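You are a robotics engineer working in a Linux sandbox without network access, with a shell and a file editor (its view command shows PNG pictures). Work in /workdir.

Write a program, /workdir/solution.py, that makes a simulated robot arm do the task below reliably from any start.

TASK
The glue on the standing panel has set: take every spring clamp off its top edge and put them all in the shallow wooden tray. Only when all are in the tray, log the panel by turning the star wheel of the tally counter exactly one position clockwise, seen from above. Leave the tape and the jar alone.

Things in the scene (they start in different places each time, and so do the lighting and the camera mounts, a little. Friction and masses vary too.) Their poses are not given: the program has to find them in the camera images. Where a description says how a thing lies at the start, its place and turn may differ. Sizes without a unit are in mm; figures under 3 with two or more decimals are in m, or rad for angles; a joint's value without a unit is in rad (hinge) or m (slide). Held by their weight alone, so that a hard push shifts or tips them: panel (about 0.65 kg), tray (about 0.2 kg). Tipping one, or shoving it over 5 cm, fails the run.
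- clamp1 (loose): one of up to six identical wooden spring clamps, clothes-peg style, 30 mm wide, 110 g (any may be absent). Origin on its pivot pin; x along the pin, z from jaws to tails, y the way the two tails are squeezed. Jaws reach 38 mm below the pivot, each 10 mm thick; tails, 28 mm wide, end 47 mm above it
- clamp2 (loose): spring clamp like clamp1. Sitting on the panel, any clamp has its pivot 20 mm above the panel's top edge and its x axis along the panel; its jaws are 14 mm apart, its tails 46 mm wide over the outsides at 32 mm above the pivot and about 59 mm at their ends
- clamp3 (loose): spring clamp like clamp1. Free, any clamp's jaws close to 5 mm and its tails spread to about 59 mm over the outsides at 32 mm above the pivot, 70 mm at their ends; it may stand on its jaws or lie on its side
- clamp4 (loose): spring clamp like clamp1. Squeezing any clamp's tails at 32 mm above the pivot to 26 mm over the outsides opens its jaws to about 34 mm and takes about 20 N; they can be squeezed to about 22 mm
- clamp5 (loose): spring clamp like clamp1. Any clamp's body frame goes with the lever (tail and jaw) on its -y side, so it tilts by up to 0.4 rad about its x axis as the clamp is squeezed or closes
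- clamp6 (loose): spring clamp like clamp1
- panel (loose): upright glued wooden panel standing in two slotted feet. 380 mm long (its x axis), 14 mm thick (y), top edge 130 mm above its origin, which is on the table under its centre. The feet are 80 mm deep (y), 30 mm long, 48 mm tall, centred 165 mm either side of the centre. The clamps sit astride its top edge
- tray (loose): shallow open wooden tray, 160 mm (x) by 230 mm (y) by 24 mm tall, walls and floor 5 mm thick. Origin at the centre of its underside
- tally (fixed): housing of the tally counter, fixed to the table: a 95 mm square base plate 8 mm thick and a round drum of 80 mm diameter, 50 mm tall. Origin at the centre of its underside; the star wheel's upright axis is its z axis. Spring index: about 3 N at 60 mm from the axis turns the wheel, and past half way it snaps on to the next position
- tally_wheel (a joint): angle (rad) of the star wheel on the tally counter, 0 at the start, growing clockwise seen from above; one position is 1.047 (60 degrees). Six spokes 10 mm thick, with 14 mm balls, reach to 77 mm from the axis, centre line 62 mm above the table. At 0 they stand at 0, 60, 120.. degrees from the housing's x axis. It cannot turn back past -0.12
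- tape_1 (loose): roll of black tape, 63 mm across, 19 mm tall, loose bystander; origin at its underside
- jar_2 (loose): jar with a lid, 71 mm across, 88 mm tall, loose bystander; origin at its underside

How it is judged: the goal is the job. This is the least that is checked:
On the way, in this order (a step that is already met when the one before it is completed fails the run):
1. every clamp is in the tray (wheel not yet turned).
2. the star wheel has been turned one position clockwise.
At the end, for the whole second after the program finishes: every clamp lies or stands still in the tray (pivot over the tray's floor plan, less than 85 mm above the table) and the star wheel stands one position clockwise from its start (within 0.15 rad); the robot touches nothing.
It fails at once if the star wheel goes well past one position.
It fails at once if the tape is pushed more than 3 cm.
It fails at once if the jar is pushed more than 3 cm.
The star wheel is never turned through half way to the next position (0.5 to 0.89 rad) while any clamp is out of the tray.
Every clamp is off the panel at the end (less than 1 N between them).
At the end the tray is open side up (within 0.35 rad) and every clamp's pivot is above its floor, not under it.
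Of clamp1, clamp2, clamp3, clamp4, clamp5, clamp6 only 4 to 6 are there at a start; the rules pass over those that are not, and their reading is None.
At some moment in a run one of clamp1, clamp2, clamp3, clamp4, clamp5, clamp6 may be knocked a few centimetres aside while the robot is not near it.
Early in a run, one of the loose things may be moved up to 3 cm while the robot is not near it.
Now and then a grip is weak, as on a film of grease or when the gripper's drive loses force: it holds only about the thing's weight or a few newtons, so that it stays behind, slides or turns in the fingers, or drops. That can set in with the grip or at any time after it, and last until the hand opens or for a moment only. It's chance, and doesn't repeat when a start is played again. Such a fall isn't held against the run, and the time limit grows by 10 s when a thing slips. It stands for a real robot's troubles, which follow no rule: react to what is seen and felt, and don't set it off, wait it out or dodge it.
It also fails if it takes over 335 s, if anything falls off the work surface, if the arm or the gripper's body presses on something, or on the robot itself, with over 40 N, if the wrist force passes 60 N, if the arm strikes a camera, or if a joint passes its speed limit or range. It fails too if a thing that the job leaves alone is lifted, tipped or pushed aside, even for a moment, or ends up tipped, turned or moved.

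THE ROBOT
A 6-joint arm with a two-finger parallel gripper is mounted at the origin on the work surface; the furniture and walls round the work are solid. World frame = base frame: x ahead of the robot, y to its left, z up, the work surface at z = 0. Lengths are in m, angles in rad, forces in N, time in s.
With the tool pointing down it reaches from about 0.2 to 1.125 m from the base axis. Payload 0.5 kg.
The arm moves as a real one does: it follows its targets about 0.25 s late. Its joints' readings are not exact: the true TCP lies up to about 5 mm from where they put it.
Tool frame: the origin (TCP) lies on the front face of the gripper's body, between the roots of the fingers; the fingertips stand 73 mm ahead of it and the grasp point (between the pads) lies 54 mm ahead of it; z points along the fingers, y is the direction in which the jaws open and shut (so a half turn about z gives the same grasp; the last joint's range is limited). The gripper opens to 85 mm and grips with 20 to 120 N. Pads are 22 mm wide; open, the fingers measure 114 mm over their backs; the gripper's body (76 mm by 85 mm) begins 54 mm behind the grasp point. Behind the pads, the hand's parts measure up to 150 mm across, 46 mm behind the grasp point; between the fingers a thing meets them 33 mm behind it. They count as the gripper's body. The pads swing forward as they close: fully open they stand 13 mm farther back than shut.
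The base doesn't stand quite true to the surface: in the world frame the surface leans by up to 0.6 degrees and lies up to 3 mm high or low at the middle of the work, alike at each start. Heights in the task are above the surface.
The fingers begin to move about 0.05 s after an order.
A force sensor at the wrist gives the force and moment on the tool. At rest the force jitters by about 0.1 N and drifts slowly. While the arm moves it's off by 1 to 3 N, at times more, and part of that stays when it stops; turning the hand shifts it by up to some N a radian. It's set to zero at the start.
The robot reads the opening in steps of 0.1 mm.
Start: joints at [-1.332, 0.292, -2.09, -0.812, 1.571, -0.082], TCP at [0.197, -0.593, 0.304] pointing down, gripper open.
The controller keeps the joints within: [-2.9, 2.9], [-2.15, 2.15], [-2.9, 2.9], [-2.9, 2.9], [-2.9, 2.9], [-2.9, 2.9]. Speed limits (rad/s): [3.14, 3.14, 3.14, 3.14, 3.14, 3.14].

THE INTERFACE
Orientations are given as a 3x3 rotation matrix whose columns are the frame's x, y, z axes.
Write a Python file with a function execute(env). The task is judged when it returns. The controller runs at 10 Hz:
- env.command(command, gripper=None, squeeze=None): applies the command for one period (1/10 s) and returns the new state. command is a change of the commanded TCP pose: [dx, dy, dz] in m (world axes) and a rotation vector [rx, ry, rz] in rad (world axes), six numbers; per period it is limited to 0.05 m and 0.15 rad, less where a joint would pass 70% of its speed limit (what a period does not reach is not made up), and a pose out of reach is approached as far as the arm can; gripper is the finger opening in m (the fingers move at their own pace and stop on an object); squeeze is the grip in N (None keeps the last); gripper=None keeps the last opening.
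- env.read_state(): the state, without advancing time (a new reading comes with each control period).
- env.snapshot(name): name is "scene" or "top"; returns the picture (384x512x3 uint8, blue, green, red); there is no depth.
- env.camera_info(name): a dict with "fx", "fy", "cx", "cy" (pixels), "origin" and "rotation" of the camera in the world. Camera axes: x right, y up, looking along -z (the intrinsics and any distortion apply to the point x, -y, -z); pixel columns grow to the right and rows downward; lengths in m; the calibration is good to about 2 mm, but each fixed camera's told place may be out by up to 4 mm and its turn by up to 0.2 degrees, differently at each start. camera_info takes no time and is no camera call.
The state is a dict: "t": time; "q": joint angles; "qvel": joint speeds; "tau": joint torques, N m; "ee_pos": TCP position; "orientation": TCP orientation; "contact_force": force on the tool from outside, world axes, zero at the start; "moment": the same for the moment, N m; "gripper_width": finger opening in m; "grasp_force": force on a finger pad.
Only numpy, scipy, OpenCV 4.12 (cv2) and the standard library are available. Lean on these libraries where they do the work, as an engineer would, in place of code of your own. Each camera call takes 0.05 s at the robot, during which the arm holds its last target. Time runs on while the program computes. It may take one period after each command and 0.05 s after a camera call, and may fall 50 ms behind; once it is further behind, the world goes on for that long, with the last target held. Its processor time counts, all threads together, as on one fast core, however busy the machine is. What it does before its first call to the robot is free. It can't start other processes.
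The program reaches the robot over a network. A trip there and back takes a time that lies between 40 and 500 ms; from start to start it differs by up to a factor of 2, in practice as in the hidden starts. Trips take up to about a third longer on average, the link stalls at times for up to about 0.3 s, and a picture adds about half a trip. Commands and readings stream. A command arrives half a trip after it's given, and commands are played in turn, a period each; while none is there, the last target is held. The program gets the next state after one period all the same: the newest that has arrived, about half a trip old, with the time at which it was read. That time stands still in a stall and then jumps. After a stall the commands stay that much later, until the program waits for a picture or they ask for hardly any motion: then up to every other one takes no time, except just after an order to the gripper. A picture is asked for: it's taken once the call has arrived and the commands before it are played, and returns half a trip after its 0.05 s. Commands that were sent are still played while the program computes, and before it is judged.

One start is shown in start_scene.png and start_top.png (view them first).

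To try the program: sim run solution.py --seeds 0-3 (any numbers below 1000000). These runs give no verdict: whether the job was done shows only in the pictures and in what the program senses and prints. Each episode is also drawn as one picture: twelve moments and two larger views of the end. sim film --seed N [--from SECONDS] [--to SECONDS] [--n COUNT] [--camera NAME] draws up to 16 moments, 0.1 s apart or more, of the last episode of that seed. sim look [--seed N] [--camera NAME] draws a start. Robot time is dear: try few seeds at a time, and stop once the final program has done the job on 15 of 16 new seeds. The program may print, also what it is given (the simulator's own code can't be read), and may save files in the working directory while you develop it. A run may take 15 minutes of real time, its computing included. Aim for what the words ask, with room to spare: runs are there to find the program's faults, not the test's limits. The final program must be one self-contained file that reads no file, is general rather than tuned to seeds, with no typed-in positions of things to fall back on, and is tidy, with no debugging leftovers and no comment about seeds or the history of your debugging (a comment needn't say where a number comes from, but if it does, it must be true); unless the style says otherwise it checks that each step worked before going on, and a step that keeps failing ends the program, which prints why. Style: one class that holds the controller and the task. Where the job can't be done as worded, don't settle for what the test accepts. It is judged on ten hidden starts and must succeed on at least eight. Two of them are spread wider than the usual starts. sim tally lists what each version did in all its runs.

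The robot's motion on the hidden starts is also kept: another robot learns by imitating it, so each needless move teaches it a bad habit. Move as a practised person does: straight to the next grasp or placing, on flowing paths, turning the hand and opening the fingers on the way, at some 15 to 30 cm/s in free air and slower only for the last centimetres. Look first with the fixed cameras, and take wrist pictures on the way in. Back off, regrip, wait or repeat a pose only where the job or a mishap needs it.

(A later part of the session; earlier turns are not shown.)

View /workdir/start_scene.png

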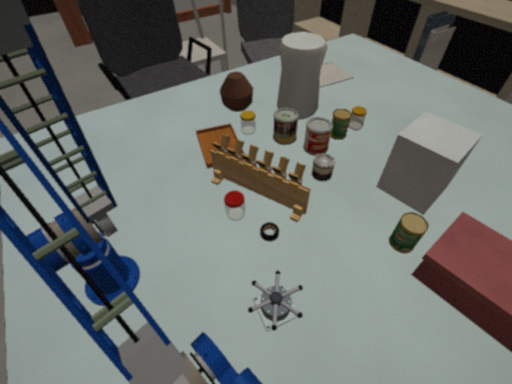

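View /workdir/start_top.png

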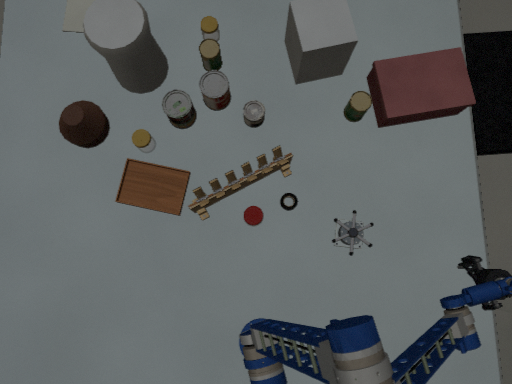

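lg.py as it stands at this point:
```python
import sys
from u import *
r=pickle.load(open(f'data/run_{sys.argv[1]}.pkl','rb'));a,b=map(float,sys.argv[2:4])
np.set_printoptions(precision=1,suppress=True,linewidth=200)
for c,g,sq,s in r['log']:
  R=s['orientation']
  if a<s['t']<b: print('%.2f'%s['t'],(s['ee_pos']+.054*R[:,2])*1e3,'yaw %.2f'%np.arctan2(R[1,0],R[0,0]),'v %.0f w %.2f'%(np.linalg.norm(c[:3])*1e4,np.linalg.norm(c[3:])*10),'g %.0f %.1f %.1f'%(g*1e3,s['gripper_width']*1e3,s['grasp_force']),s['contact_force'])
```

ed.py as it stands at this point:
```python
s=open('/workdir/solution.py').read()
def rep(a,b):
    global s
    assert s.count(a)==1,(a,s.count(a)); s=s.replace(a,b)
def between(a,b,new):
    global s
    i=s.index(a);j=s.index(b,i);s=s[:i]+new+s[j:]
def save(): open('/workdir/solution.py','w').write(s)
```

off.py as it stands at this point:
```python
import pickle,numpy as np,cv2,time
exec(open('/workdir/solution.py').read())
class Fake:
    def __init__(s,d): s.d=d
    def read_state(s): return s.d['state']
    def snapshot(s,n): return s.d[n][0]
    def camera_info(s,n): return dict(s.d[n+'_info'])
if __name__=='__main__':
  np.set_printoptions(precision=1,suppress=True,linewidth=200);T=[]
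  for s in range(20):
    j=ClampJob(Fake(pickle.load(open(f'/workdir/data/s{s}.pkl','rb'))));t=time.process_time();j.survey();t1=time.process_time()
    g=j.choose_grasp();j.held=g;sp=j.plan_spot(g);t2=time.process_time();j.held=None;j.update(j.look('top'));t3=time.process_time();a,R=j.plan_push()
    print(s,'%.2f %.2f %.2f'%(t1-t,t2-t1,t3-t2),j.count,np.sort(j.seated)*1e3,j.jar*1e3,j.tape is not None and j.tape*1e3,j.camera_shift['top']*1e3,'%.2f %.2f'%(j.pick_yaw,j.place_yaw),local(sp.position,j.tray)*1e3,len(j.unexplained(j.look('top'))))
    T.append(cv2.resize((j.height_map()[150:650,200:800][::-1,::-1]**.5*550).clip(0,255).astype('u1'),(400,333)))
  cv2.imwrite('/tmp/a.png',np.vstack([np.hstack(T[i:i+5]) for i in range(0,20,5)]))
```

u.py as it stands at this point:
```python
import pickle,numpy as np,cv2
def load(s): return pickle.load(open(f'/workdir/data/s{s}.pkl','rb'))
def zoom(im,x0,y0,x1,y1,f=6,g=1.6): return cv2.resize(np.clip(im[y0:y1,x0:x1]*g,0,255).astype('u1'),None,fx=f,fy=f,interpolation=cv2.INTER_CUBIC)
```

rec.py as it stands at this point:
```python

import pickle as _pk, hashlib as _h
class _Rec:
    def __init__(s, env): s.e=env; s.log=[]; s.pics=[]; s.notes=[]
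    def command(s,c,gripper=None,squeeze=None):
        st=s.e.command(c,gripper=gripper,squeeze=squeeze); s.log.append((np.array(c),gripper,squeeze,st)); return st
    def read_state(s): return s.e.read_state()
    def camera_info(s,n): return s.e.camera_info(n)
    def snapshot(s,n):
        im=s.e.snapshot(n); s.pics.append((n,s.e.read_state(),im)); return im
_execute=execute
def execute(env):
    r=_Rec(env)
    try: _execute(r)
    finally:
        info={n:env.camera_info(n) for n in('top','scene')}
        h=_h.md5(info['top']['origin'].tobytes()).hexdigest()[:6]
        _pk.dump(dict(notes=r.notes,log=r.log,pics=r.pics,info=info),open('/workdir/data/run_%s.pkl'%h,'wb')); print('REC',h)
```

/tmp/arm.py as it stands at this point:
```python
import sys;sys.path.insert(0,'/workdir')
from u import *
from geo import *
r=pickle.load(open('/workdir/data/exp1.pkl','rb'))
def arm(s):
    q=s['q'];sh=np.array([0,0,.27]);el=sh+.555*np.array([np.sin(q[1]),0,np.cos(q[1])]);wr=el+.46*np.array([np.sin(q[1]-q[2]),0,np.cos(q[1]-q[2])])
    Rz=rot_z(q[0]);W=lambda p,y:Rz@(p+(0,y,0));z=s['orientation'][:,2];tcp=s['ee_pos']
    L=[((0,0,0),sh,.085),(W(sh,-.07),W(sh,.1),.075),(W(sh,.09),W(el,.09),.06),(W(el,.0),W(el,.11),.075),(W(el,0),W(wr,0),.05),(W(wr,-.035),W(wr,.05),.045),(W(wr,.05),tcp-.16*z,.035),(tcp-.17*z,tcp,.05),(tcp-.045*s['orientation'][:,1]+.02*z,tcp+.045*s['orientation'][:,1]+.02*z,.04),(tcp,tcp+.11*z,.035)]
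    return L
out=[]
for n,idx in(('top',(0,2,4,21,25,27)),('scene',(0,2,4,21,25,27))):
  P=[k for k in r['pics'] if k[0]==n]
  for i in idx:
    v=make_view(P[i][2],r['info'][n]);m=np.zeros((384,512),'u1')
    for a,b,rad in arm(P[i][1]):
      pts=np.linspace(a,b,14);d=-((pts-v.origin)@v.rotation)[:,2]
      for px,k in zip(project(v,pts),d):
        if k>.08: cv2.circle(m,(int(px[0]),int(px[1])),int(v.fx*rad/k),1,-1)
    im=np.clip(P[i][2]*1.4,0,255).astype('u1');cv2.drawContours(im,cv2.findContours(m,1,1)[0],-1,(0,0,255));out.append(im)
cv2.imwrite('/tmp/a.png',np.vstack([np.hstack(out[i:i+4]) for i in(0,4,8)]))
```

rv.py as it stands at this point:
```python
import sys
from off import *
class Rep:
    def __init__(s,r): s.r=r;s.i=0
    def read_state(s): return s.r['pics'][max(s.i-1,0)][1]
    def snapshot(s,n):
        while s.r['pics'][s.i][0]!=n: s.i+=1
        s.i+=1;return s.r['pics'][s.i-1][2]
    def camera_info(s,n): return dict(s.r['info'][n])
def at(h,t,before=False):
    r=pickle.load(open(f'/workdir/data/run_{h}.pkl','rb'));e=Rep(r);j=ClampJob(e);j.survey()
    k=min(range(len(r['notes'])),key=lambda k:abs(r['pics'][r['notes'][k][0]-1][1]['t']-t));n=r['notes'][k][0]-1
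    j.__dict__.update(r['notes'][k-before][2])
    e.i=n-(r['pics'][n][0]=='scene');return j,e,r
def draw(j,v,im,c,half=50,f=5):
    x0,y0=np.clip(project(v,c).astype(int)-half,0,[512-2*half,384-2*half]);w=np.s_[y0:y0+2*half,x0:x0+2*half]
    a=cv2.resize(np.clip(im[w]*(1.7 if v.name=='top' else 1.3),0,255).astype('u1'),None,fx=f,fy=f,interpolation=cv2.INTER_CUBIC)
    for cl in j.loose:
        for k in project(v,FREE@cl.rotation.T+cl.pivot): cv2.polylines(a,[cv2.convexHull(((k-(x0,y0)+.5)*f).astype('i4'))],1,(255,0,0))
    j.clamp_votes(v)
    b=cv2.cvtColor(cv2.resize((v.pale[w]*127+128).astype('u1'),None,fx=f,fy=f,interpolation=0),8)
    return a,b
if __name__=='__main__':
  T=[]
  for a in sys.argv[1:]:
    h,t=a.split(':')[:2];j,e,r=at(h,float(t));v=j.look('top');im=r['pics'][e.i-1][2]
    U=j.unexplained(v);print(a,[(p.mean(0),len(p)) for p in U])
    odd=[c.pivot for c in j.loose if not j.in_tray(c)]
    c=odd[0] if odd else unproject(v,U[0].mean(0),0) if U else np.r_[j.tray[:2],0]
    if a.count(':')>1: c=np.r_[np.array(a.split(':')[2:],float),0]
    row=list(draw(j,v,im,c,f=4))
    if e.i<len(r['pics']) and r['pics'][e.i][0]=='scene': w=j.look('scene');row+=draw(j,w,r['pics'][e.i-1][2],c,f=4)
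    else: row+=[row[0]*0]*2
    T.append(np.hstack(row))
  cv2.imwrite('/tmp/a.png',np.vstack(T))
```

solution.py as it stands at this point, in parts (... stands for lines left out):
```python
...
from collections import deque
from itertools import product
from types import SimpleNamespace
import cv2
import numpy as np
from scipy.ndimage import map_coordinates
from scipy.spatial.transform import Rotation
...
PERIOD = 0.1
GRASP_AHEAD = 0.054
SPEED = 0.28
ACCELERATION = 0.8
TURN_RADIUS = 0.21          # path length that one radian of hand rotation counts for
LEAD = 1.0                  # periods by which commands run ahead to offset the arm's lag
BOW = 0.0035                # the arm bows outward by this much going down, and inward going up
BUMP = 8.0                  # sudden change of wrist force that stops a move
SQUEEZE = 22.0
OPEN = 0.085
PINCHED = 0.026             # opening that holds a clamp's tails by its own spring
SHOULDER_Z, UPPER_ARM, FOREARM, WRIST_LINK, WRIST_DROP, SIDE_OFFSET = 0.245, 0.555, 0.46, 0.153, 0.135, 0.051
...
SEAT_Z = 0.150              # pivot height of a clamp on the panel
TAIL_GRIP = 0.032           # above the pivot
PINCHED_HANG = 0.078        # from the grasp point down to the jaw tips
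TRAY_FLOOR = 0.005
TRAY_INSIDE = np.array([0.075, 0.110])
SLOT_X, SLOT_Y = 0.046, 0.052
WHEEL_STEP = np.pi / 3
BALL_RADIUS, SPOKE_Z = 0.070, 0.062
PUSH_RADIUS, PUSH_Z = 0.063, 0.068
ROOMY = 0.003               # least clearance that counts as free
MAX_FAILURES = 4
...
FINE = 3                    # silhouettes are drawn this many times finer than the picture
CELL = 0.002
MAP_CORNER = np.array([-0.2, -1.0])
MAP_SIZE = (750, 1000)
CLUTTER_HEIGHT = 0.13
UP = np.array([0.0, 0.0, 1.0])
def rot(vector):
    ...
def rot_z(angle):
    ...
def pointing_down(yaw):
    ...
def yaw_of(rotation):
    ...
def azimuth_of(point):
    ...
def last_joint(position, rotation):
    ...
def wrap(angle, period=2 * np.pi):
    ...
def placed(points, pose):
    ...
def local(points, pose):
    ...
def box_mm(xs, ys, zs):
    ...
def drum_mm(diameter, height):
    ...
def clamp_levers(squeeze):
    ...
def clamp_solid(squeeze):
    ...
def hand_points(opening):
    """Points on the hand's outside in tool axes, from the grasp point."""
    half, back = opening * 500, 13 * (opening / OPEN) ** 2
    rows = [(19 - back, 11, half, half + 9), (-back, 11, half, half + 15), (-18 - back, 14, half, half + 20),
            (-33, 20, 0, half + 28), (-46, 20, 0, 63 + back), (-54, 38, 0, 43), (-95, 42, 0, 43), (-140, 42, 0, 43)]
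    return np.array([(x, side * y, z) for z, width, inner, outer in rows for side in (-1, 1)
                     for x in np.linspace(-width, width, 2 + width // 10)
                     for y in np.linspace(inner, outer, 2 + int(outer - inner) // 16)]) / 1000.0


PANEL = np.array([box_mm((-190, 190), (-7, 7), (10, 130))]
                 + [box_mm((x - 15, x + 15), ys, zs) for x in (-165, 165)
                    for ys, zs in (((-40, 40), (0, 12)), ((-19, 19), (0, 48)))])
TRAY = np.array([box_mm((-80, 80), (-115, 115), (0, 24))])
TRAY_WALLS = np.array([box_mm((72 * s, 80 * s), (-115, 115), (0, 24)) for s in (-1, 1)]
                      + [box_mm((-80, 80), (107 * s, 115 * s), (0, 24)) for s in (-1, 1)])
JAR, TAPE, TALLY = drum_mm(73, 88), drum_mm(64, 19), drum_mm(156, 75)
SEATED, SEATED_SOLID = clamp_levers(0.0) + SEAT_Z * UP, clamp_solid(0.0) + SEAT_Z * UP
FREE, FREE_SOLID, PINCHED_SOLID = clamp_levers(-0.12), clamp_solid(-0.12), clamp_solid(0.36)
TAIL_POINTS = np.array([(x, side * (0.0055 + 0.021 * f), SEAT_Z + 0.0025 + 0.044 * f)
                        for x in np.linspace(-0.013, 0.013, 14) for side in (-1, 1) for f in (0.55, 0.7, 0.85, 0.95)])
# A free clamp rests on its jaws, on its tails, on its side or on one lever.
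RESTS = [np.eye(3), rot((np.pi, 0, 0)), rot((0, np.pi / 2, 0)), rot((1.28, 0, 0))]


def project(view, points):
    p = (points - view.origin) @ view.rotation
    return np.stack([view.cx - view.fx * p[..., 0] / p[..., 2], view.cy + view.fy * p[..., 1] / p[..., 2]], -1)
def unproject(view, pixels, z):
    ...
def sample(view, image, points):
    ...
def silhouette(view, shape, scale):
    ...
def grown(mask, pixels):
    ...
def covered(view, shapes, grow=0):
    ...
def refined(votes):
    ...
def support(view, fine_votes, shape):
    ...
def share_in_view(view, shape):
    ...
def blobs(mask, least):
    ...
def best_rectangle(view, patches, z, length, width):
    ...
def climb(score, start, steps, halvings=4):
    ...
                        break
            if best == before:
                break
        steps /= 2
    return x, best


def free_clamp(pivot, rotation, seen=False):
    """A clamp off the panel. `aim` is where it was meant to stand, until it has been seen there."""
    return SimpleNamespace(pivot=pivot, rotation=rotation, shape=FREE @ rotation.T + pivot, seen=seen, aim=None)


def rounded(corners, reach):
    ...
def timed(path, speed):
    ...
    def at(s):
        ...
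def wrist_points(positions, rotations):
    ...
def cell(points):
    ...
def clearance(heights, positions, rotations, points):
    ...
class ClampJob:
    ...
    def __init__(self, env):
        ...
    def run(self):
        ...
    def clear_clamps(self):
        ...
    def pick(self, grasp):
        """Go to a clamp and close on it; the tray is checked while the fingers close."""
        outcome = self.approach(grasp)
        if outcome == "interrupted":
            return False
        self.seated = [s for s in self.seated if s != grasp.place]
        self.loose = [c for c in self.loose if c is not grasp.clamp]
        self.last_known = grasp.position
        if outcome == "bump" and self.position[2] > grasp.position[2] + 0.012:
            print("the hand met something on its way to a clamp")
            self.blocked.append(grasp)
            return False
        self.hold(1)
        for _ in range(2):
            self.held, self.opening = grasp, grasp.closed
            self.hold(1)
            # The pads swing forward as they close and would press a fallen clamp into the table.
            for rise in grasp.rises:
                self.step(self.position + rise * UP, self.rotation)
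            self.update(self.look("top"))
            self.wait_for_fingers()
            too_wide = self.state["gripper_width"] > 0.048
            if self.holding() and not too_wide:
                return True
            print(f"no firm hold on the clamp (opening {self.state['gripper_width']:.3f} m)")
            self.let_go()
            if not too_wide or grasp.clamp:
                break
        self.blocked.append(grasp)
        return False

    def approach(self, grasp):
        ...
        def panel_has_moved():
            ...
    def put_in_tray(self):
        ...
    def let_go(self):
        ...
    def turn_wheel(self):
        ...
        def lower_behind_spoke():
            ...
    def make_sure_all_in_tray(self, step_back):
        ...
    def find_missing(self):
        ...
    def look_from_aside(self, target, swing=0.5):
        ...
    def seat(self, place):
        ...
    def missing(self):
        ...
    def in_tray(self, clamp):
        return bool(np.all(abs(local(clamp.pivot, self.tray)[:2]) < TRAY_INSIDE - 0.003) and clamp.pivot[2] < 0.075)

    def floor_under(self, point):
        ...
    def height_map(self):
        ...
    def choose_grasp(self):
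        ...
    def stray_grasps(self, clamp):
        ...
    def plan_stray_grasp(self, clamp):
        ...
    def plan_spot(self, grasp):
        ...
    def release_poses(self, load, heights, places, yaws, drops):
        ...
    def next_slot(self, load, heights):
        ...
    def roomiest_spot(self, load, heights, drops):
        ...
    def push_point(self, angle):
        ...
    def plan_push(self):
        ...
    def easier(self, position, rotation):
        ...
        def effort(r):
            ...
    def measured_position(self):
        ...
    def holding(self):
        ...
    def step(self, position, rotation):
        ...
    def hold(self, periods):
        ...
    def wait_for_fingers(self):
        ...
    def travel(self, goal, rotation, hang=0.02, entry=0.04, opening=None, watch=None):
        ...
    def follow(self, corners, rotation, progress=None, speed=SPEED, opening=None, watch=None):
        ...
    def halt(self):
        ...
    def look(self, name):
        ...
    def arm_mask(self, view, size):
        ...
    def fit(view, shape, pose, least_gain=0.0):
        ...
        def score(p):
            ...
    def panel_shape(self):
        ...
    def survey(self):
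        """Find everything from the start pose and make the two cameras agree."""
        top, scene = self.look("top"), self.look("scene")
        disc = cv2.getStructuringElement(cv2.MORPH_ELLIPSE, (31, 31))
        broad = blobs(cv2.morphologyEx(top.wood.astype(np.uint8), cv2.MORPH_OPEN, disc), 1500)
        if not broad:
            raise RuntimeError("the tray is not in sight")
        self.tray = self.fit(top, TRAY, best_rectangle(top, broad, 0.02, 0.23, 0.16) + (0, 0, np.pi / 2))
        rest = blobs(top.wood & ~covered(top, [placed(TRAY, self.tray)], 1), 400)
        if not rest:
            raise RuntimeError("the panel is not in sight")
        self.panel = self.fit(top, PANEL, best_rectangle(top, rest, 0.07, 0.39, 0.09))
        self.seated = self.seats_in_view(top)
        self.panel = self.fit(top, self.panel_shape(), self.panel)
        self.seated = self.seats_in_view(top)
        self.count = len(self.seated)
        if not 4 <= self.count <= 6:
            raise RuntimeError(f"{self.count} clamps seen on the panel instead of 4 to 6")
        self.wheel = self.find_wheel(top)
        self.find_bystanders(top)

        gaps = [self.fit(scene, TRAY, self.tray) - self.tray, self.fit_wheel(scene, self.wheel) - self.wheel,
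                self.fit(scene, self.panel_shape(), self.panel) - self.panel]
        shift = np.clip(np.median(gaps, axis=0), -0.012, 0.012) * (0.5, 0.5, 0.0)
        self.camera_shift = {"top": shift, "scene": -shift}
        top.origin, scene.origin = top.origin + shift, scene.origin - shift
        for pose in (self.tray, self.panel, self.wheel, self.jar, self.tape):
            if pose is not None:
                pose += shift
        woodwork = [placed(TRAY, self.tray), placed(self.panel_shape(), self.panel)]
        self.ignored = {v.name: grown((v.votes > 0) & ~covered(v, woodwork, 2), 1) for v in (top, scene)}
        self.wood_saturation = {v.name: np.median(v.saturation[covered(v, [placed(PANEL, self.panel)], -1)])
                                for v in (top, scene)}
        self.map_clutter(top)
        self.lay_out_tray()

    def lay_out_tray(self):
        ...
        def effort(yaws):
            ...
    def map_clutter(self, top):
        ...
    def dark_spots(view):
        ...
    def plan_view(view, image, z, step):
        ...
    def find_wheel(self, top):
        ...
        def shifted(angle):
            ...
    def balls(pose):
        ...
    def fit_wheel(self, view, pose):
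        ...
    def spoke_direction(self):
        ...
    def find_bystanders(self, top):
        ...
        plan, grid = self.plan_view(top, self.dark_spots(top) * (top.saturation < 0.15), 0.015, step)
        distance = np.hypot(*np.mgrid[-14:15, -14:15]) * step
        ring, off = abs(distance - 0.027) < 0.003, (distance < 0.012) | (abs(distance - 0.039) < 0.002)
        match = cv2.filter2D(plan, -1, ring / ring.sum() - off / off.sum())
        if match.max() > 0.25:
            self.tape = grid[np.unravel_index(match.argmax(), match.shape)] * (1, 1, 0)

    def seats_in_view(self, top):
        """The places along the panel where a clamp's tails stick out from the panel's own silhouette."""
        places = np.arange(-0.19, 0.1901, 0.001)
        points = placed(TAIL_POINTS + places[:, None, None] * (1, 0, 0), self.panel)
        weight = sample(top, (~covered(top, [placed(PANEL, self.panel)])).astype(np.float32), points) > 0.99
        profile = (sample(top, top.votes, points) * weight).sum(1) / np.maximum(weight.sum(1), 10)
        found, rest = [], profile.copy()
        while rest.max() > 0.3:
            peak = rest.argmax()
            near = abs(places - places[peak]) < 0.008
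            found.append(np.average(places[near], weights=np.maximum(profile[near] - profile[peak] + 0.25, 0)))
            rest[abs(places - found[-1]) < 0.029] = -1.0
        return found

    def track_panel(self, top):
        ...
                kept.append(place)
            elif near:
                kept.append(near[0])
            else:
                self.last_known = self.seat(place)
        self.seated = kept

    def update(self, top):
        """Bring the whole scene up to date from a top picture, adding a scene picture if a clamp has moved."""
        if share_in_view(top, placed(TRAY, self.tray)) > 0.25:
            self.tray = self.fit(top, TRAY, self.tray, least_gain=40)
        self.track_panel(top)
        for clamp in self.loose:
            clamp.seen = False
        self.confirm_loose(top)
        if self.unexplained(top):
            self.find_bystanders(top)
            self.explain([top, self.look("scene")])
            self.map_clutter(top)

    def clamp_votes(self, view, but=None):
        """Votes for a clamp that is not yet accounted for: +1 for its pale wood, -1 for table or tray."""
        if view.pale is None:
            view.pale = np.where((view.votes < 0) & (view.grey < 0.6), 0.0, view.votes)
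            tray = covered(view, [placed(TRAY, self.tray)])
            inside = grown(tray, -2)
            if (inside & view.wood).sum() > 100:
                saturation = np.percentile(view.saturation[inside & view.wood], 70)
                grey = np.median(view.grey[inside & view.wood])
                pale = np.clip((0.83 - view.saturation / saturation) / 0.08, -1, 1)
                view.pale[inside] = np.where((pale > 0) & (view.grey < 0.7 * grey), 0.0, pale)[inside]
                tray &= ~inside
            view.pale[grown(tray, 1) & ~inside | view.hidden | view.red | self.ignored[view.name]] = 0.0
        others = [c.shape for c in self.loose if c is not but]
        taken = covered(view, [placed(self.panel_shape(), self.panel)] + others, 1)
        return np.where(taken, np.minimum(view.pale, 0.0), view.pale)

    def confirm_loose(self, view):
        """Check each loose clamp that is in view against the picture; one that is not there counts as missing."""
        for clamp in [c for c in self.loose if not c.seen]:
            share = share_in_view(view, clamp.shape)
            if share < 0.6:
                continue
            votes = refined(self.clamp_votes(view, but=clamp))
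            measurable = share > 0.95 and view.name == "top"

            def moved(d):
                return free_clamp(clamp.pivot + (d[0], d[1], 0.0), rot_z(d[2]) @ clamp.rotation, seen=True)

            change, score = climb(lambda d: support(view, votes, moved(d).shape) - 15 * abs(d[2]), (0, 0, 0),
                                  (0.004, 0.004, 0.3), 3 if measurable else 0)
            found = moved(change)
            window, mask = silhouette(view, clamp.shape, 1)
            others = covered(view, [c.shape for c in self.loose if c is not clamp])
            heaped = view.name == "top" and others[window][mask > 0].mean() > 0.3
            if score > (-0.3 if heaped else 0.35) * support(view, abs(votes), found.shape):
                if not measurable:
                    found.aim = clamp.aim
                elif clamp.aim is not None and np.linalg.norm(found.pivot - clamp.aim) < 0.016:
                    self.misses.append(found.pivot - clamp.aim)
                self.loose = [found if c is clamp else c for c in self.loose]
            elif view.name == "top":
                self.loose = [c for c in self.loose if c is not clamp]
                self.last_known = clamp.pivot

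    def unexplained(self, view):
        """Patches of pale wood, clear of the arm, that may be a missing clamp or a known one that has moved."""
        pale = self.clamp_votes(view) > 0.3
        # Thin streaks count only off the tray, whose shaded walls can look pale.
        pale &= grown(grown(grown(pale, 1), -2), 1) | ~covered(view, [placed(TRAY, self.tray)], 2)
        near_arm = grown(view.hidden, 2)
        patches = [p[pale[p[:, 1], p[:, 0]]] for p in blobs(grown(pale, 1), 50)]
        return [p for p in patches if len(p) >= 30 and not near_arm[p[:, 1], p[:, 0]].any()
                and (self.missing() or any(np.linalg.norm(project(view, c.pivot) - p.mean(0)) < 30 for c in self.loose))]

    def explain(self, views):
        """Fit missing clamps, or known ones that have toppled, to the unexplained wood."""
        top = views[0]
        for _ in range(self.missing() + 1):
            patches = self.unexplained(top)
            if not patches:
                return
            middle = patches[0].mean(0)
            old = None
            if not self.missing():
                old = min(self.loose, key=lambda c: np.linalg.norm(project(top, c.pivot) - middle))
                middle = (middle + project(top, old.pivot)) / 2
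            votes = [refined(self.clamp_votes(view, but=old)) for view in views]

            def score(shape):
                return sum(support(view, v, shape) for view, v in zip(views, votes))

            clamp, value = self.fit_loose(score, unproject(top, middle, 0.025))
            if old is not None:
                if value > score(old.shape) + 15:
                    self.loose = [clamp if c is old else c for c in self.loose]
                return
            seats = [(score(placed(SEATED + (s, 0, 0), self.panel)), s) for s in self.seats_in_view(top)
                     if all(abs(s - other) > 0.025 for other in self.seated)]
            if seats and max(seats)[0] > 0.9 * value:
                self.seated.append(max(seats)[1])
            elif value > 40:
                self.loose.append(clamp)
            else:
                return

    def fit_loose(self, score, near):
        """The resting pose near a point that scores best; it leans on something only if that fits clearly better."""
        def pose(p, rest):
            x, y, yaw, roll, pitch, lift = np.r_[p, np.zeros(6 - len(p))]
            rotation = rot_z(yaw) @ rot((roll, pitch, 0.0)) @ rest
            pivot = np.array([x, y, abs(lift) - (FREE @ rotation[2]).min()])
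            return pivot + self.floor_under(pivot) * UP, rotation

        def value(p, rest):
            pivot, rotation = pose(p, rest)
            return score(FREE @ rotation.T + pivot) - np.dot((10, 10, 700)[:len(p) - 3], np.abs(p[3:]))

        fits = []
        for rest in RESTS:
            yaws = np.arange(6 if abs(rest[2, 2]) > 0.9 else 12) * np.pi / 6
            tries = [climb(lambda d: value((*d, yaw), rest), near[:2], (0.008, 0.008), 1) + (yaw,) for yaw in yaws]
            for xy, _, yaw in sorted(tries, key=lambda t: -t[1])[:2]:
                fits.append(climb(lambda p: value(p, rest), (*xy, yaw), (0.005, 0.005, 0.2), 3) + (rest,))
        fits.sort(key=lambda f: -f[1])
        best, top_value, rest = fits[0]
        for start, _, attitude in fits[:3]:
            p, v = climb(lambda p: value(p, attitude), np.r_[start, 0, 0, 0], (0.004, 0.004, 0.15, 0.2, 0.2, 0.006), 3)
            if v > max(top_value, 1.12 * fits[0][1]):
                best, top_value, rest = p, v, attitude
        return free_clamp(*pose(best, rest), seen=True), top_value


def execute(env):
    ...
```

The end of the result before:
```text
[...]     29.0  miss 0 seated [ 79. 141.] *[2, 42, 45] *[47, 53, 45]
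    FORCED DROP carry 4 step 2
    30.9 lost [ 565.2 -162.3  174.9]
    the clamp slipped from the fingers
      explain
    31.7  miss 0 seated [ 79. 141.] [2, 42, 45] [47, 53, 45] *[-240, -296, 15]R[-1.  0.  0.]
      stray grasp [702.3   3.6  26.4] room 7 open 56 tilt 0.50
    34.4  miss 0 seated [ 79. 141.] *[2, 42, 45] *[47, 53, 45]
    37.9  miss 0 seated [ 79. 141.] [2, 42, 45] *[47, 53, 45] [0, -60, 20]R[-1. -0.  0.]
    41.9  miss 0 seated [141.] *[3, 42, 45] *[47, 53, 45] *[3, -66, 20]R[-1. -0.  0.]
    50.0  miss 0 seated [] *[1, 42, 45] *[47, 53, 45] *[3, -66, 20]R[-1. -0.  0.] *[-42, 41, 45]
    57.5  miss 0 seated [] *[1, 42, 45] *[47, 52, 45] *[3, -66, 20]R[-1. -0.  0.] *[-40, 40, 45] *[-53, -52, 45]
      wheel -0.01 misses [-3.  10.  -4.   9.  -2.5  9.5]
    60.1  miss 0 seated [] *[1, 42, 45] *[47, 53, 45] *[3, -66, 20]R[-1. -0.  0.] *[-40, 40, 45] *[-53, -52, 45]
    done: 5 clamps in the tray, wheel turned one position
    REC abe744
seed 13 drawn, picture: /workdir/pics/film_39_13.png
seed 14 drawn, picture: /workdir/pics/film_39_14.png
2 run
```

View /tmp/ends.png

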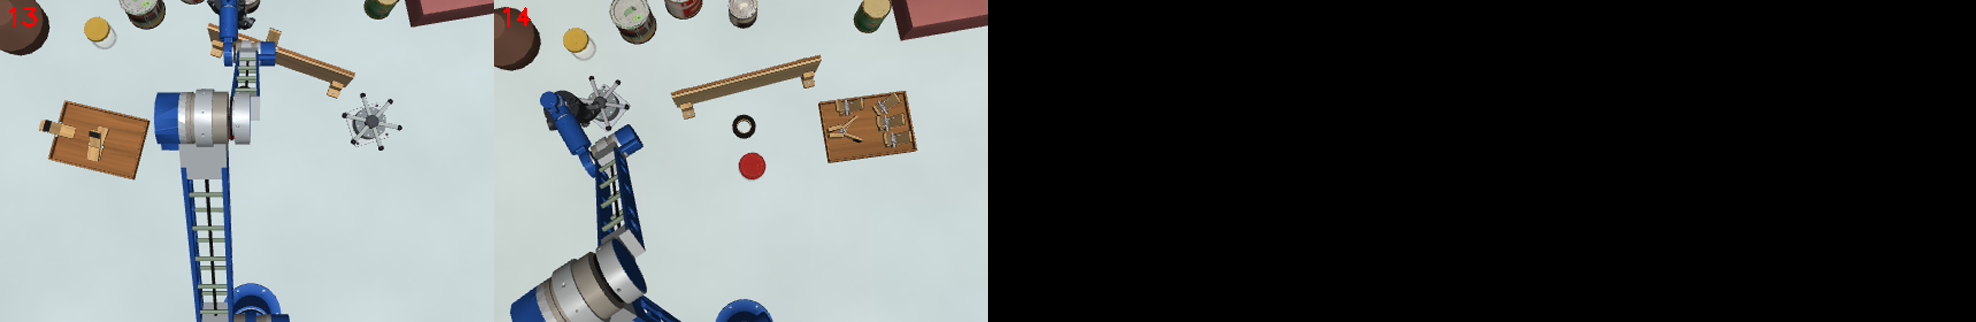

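```bash
cd /workdir; python3 rv.py b18039:12.5:.72:-.01 b18039:19.5:.72:-.01 b18039:44.1:.72:-.01 b18039:55.8:.45:.42 b18039:63.4:.72:-.01; python3 lg.py b18039 14.5 16.3;python3 lg.py b18039 75.5 79 | awk 'NR%2'
```

View /tmp/a.png

```text
b18039:12.5:.72:-.01 []
b18039:19.5:.72:-.01 []
b18039:44.1:.72:-.01 []
b18039:55.8:.45:.42 []
b18039:63.4:.72:-.01 []
14.57 [639.   11.2 254.5] yaw -1.76 v 151 w 0.27 g 85 84.9 0.0 [ 1.2  1.  -0.3]
14.68 [644.6  -9.9 251.6] yaw -1.82 v 173 w 0.09 g 85 84.9 0.0 [ 1.1  1.  -0. ]
14.78 [649.6 -27.5 246.4] yaw -1.87 v 156 w 0.00 g 85 84.9 0.0 [0.7 0.9 0.3]
14.88 [653.7 -40.3 236.9] yaw -1.90 v 86 w 0.00 g 85 84.9 0.0 [ 0.   0.4 -0.5]
14.97 [657.9 -48.3 225.5] yaw -1.92 v 55 w 0.00 g 85 84.9 0.0 [ 1.5  0.7 -0.2]
15.07 [660.2 -52.2 214. ] yaw -1.93 v 39 w 0.00 g 85 84.9 0.0 [0.6 0.4 0.4]
15.18 [659.4 -53.3 203. ] yaw -1.94 v 29 w 0.00 g 85 84.9 0.0 [ 0.2  1.1 -0.2]
15.28 [658.8 -53.6 195. ] yaw -1.94 v 26 w 0.00 g 85 84.9 0.0 [ 1.   1.2 -0.1]
15.38 [658.7 -53.8 189.6] yaw -1.94 v 0 w 0.00 g 85 84.9 0.0 [0.7 1.3 0.1]
15.47 [659.3 -53.9 186.4] yaw -1.94 v 0 w 0.00 g 26 84.9 0.0 [1.  1.1 0. ]
15.78 [659.7 -54.1 182.8] yaw -1.94 v 0 w 0.00 g 26 51.2 8.7 [ 0.7  0.9 -1.4]
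15.88 [659.7 -54.1 182.3] yaw -1.94 v 0 w 0.00 g 26 35.6 11.9 [ 1.  1. -1.]
15.98 [659.8 -54.1 182.3] yaw -1.94 v 0 w 0.00 g 26 26.3 13.4 [ 0.7  1.  -1.3]
16.08 [659.8 -54.1 182.2] yaw -1.94 v 147 w 0.00 g 26 26.3 13.4 [ 0.6  1.  -1.2]
16.18 [659.8 -54.1 182.2] yaw -1.94 v 189 w 0.07 g 26 26.3 13.4 [ 0.8  1.2 -1.1]
16.28 [660.6 -54.3 183. ] yaw -1.94 v 195 w 0.25 g 26 26.3 13.4 [ 0.6  0.7 -2.6]
```

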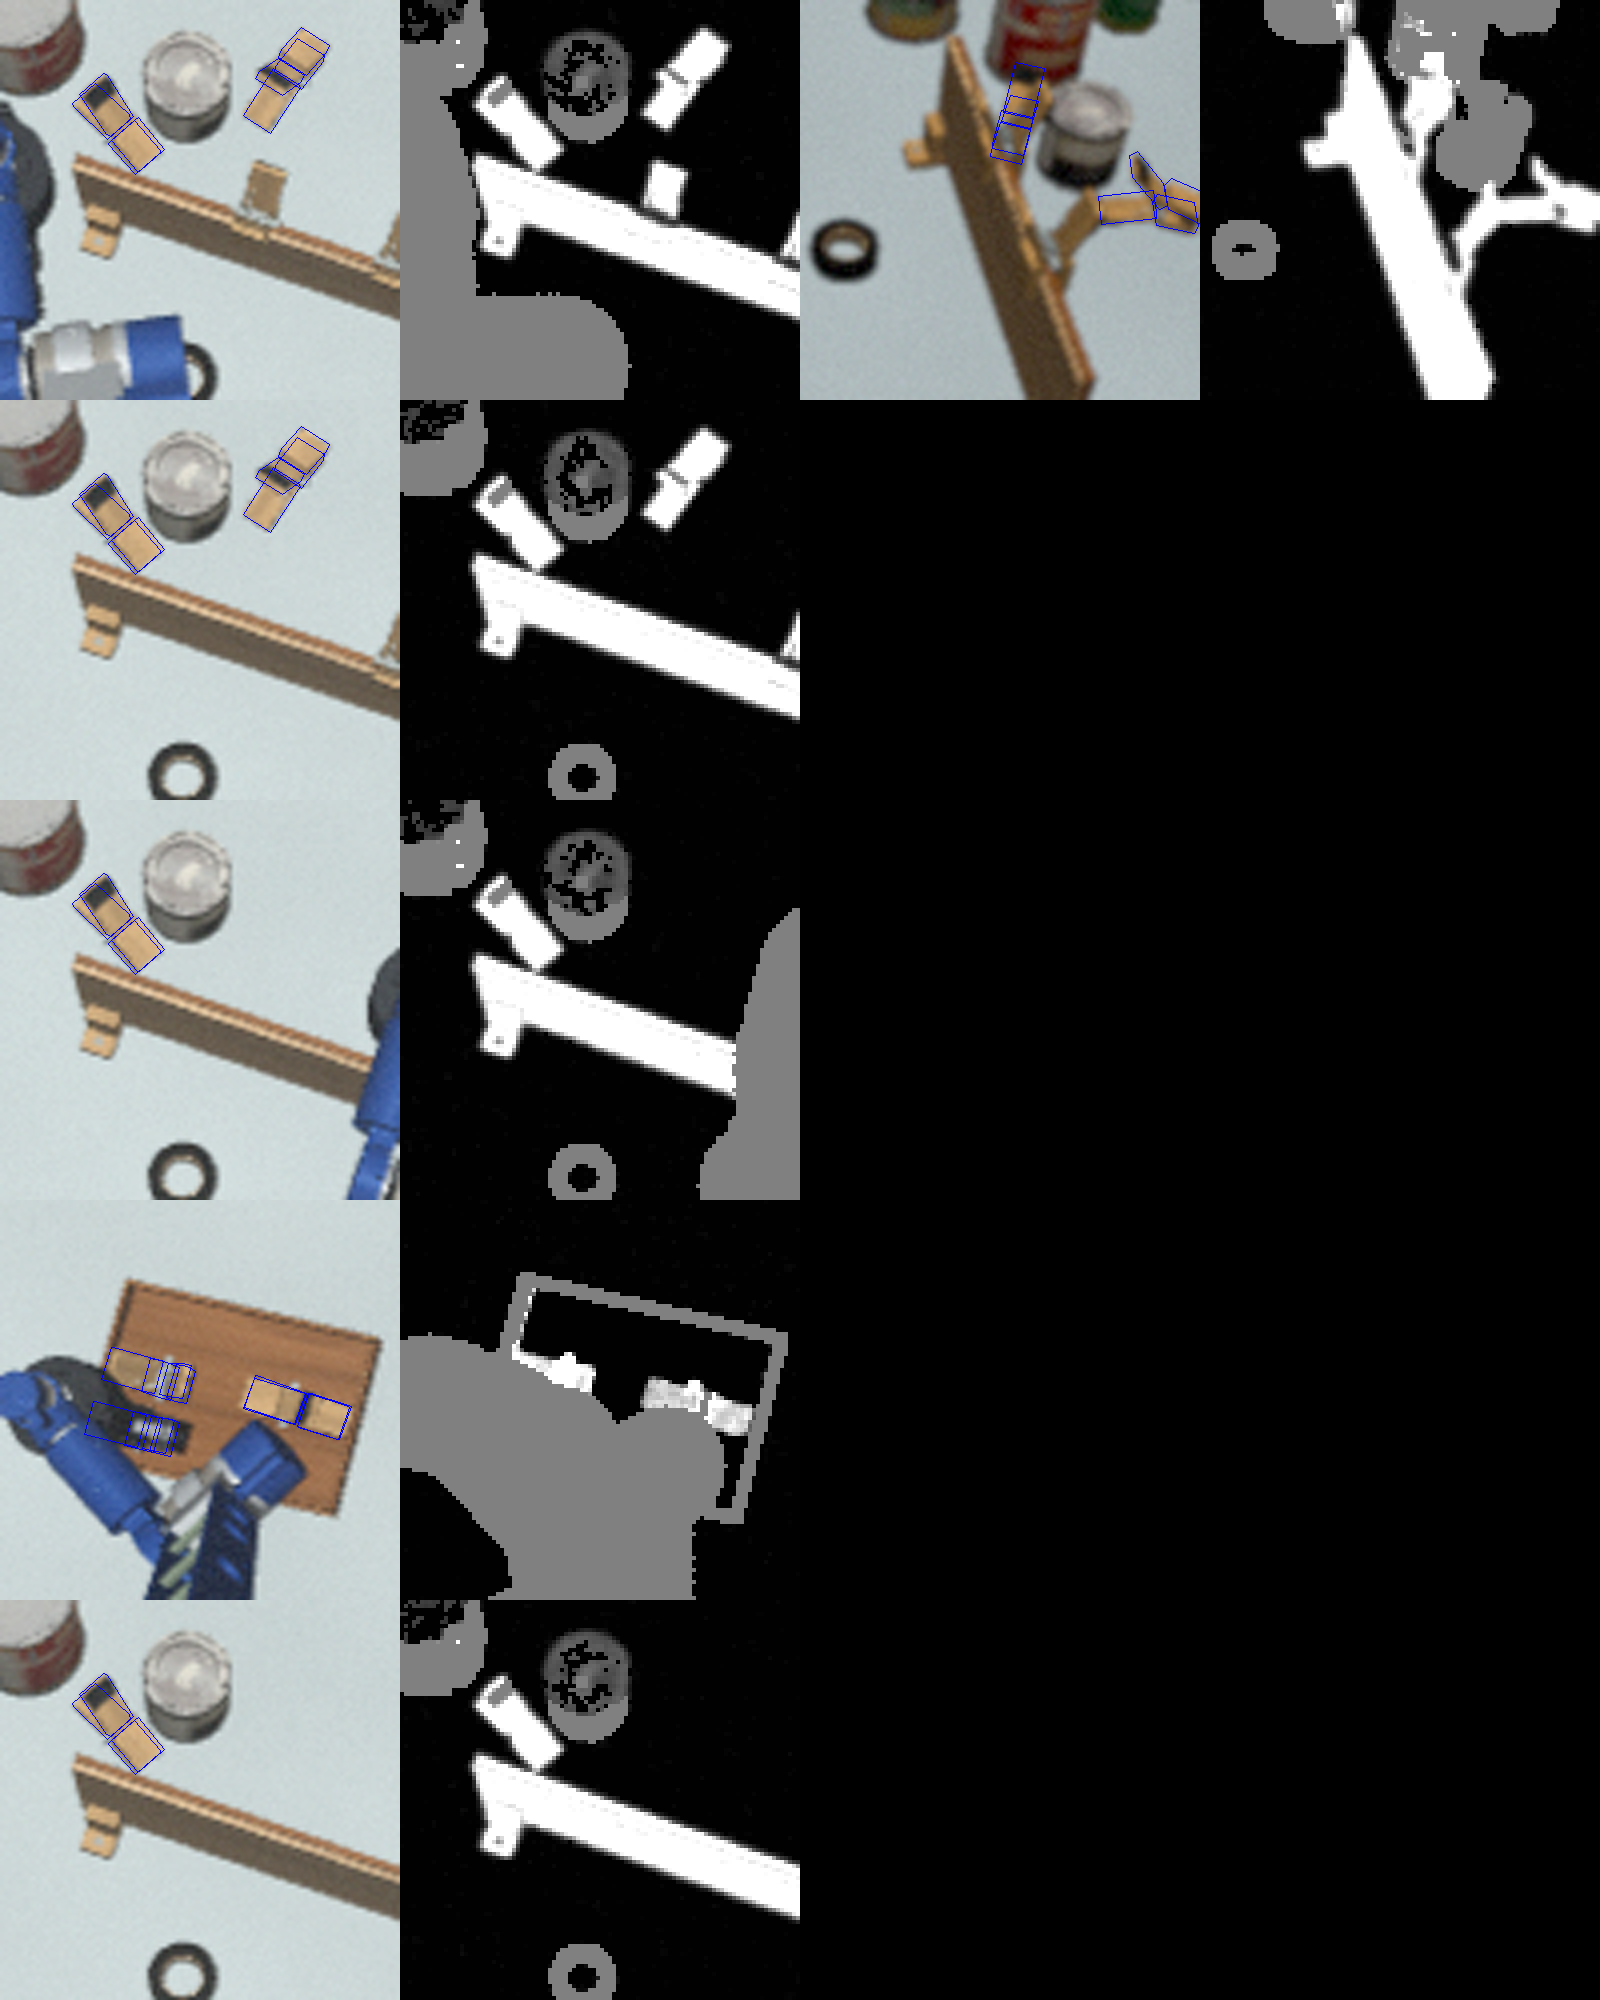

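```bash
cd /workdir; python3 - <<'E'
from ed import *
between("    def seats_in_view","    def update(",'''    def tail_profile(self, top):
        """For each of PLACES along the panel, the mean vote where a clamp's tails would stick out from it."""
        points = placed(TAIL_POINTS + PLACES[:, None, None] * (1, 0, 0), self.panel)
        weight = sample(top, (~covered(top, [placed(PANEL, self.panel)])).astype(np.float32), points) > 0.99
        return (sample(top, top.votes, points) * weight).sum(1) / np.maximum(weight.sum(1), 10)

    def track_panel(self, top):
        """Follow the panel and its clamps; a clamp that has left its place counts as missing."""
        if share_in_view(top, placed(PANEL, self.panel)) > 0.3:
            self.panel = self.fit(top, self.panel_shape(), self.panel, least_gain=40)
        profile, kept = self.tail_profile(top), []
        # A fallen clamp behind the panel would distort the peaks.
        peaks = seats_in(profile) if not self.missing() and all(map(self.in_tray, self.loose)) else []
        for place in self.seated:
            if share_in_view(top, placed(SEATED * (1.4, 1, 1) + (place, 0, 0), self.panel)) < 0.98:
                kept.append(place)
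            elif np.interp(place, PLACES, profile) > 0.0:
                kept.append(next((s for s in peaks if abs(s - place) < 0.016), place))
            else:
                self.last_known = self.seat(place)
        self.seated = kept

''')
rep("def free_clamp(",'''def seats_in(profile):
    """The places along the panel at which a profile of tail votes peaks."""
    found, rest = [], profile.copy()
    while rest.max() > 0.3:
        peak = rest.argmax()
        near = abs(PLACES - PLACES[peak]) < 0.008
        found.append(np.average(PLACES[near], weights=np.maximum(profile[near] - profile[peak] + 0.25, 0)))
        rest[abs(PLACES - found[-1]) < 0.029] = -1.0
    return found


def free_clamp(''')
rep("# A free clamp rests","PLACES = np.arange(-0.19, 0.1901, 0.001)\n# A free clamp rests")
import ed
ed.s=ed.s.replace("self.seated = self.seats_in_view(top)","self.seated = seats_in(self.tail_profile(top))")
rep("""            if not too_wide or grasp.clamp:
                break
        self.blocked.append(grasp)
        return False""","""            if not too_wide or grasp.clamp:
                self.blocked.append(grasp)
                break
        return False""")
between("        self.confirm_loose(top)\n","    def clamp_votes",'''        doubtful = self.confirm_loose(top)
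        if doubtful or self.unexplained(top):
            self.find_bystanders(top)
            self.explain([top, self.look("scene")], doubtful)
            self.map_clutter(top)

''')
rep('''        """Check each loose clamp that is in view against the picture; one that is not there counts as missing."""
''','''        """Check each loose clamp that is in view against the picture; one that is not there counts as missing.

        Returns those that have moved close to the tray's wall, where from above they could be leaning on it.
        """
        doubtful = []
''')
rep("""                self.loose = [found if c is clamp else c for c in self.loose]
""","""                self.loose = [found if c is clamp else c for c in self.loose]
                if (np.linalg.norm(change[:2]) > 0.008
                        and np.any(abs(local(found.pivot, self.tray)[:2]) > TRAY_INSIDE - (0.018, 0.035))):
                    doubtful.append(found)
""")
rep("""                self.last_known = clamp.pivot

""","""                self.last_known = clamp.pivot
        return doubtful

""")
between("    def explain(","    def fit_loose",'''    def explain(self, views, doubtful):
        """Fit missing clamps, and known ones that may have toppled, to the wood that both cameras see."""
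        top = views[0]

        def scorer(but):
            votes = [refined(self.clamp_votes(view, but)) for view in views]
            return lambda shape: sum(support(view, v, shape) for view, v in zip(views, votes))

        for _ in range(self.missing()):
            patches = self.unexplained(top)
            if not patches:
                break
            score = scorer(None)
            clamp, value = self.fit_loose(score, unproject(top, patches[0].mean(0), 0.025))
            taken = self.seated + [g.place for g in self.blocked if g.clamp is None]
            seats = [(score(placed(SEATED + (s, 0, 0), self.panel)), s) for s in seats_in(self.tail_profile(top))
                     if all(abs(s - other) > 0.014 for other in taken)]
            if seats and max(seats)[0] > max(0.7 * value, 20):
                self.seated.append(max(seats)[1])
            elif value > 40:
                self.loose.append(clamp)
        for patch in self.unexplained(top):
            doubtful += [c for c in self.loose if np.linalg.norm(project(top, c.pivot) - patch.mean(0)) < 22]
        for old in [c for c in self.loose if any(c is d for d in doubtful)]:
            score = scorer(old)
            clamp, value = self.fit_loose(score, old.pivot)
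            if value > score(old.shape) + 10:
                self.loose = [clamp if c is old else c for c in self.loose]

''')
rep("p.mean(0)) < 30 for c in self.loose))]","p.mean(0)) < 22 for c in self.loose))]")
rep("TRAY_INSIDE - 0.003) and","TRAY_INSIDE - 0.005) and")
save()
E
cat > rec.py <<'E'

import pickle as _pk, hashlib as _h
class _Stream(list):
    def __init__(s,f,k): s.f=f;s.k=k
    def append(s,x): list.append(s,0);_pk.dump((s.k,x),s.f);s.f.flush()
class _Rec:
    def __init__(s, env):
        s.e=env;info={n:env.camera_info(n) for n in('top','scene')};s.h=_h.md5(info['top']['origin'].tobytes()).hexdigest()[:6]
        f=open('/workdir/data/run_%s.pkl'%s.h,'wb');_pk.dump(('info',info),f)
        s.log,s.pics,s.notes=[_Stream(f,k) for k in('log','pics','notes')];print('REC',s.h)
    def command(s,c,gripper=None,squeeze=None):
        st=s.e.command(c,gripper=gripper,squeeze=squeeze); s.log.append((np.array(c),gripper,squeeze,st)); return st
    def read_state(s): return s.e.read_state()
    def camera_info(s,n): return s.e.camera_info(n)
    def snapshot(s,n):
        im=s.e.snapshot(n); s.pics.append((n,s.e.read_state(),im)); return im
_execute=execute
def execute(env): _execute(_Rec(env))
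E
cat >> u.py <<'E'
def loadrun(p):
    f=open(p,'rb');x=pickle.load(f)
    if isinstance(x,dict): return x
    r=dict(info=x[1],log=[],pics=[],notes=[])
    while True:
        try: k,v=pickle.load(f)
        except Exception: return r
        r[k].append(v)
E
sed -i -E "s/pickle.load\(open\((f'[^']*'|f),'rb'\)\)/loadrun(\1)/" lg.py bow.py rv.py scan.py; sed -i 's/^from off import \*/from off import *\nfrom u import loadrun/' rv.py
python3 - <<'E'
from rv import *
np.set_printoptions(precision=2,suppress=True)
r=loadrun('data/exp1.pkl');T=[]
for idx,n in((9,2),(13,3),(21,5)):
  e=Rep(r);j=ClampJob(e);j.survey();j.seated=sorted(j.seated)[:5-n+1]
  sl=[(x,y) for y in(-.052,.052) for x in(-.042,0,.042)][:n]
  j.loose=[free_clamp(placed(np.array([*s,.045]),j.tray),rot_z(j.tray[2])) for s in sl]
  e.i=2*idx;t=time.process_time();j.update(j.look('top'));print(time.process_time()-t,j.missing(),[((local(c.pivot,j.tray)*1e3).round(),c.rotation[2],j.in_tray(c)) for c in j.loose][:2])
  g=j.plan_stray_grasp(j.loose[0]);print(g.room,g.opening,local(g.position,j.tray)*1e3)
  e.i=2*idx;row=[]
  for nme in('top','scene'):
    v=j.look(nme);row+=draw(j,v,r['pics'][e.i-1][2],np.r_[j.tray[:2],0.02],half=45)
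  T.append(np.hstack(row))
cv2.imwrite('/tmp/a.png',np.vstack(T))
E
```

View /tmp/a.png

```text
0.4213193339999999 0 [(array([-40., -96.,  28.]), array([0.  , 0.96, 0.29]), True), (array([ -2., -53.,  45.]), array([0., 0., 1.]), True)]
0.007640000432729721 0.046 [ -36.21 -119.73   60.38]
0.3861530929999999 0 [(array([-40., -96.,  28.]), array([0.  , 0.96, 0.29]), True), (array([ -2., -53.,  45.]), array([0., 0., 1.]), True)]
0.007640000432729721 0.046 [ -36.21 -119.73   60.38]
0.44252971399999996 0 [(array([-40., -96.,  28.]), array([0.  , 0.96, 0.29]), True), (array([ -2., -53.,  45.]), array([0., 0., 1.]), True)]
0.007640000432729721 0.046 [ -36.21 -119.73   60.38]
```

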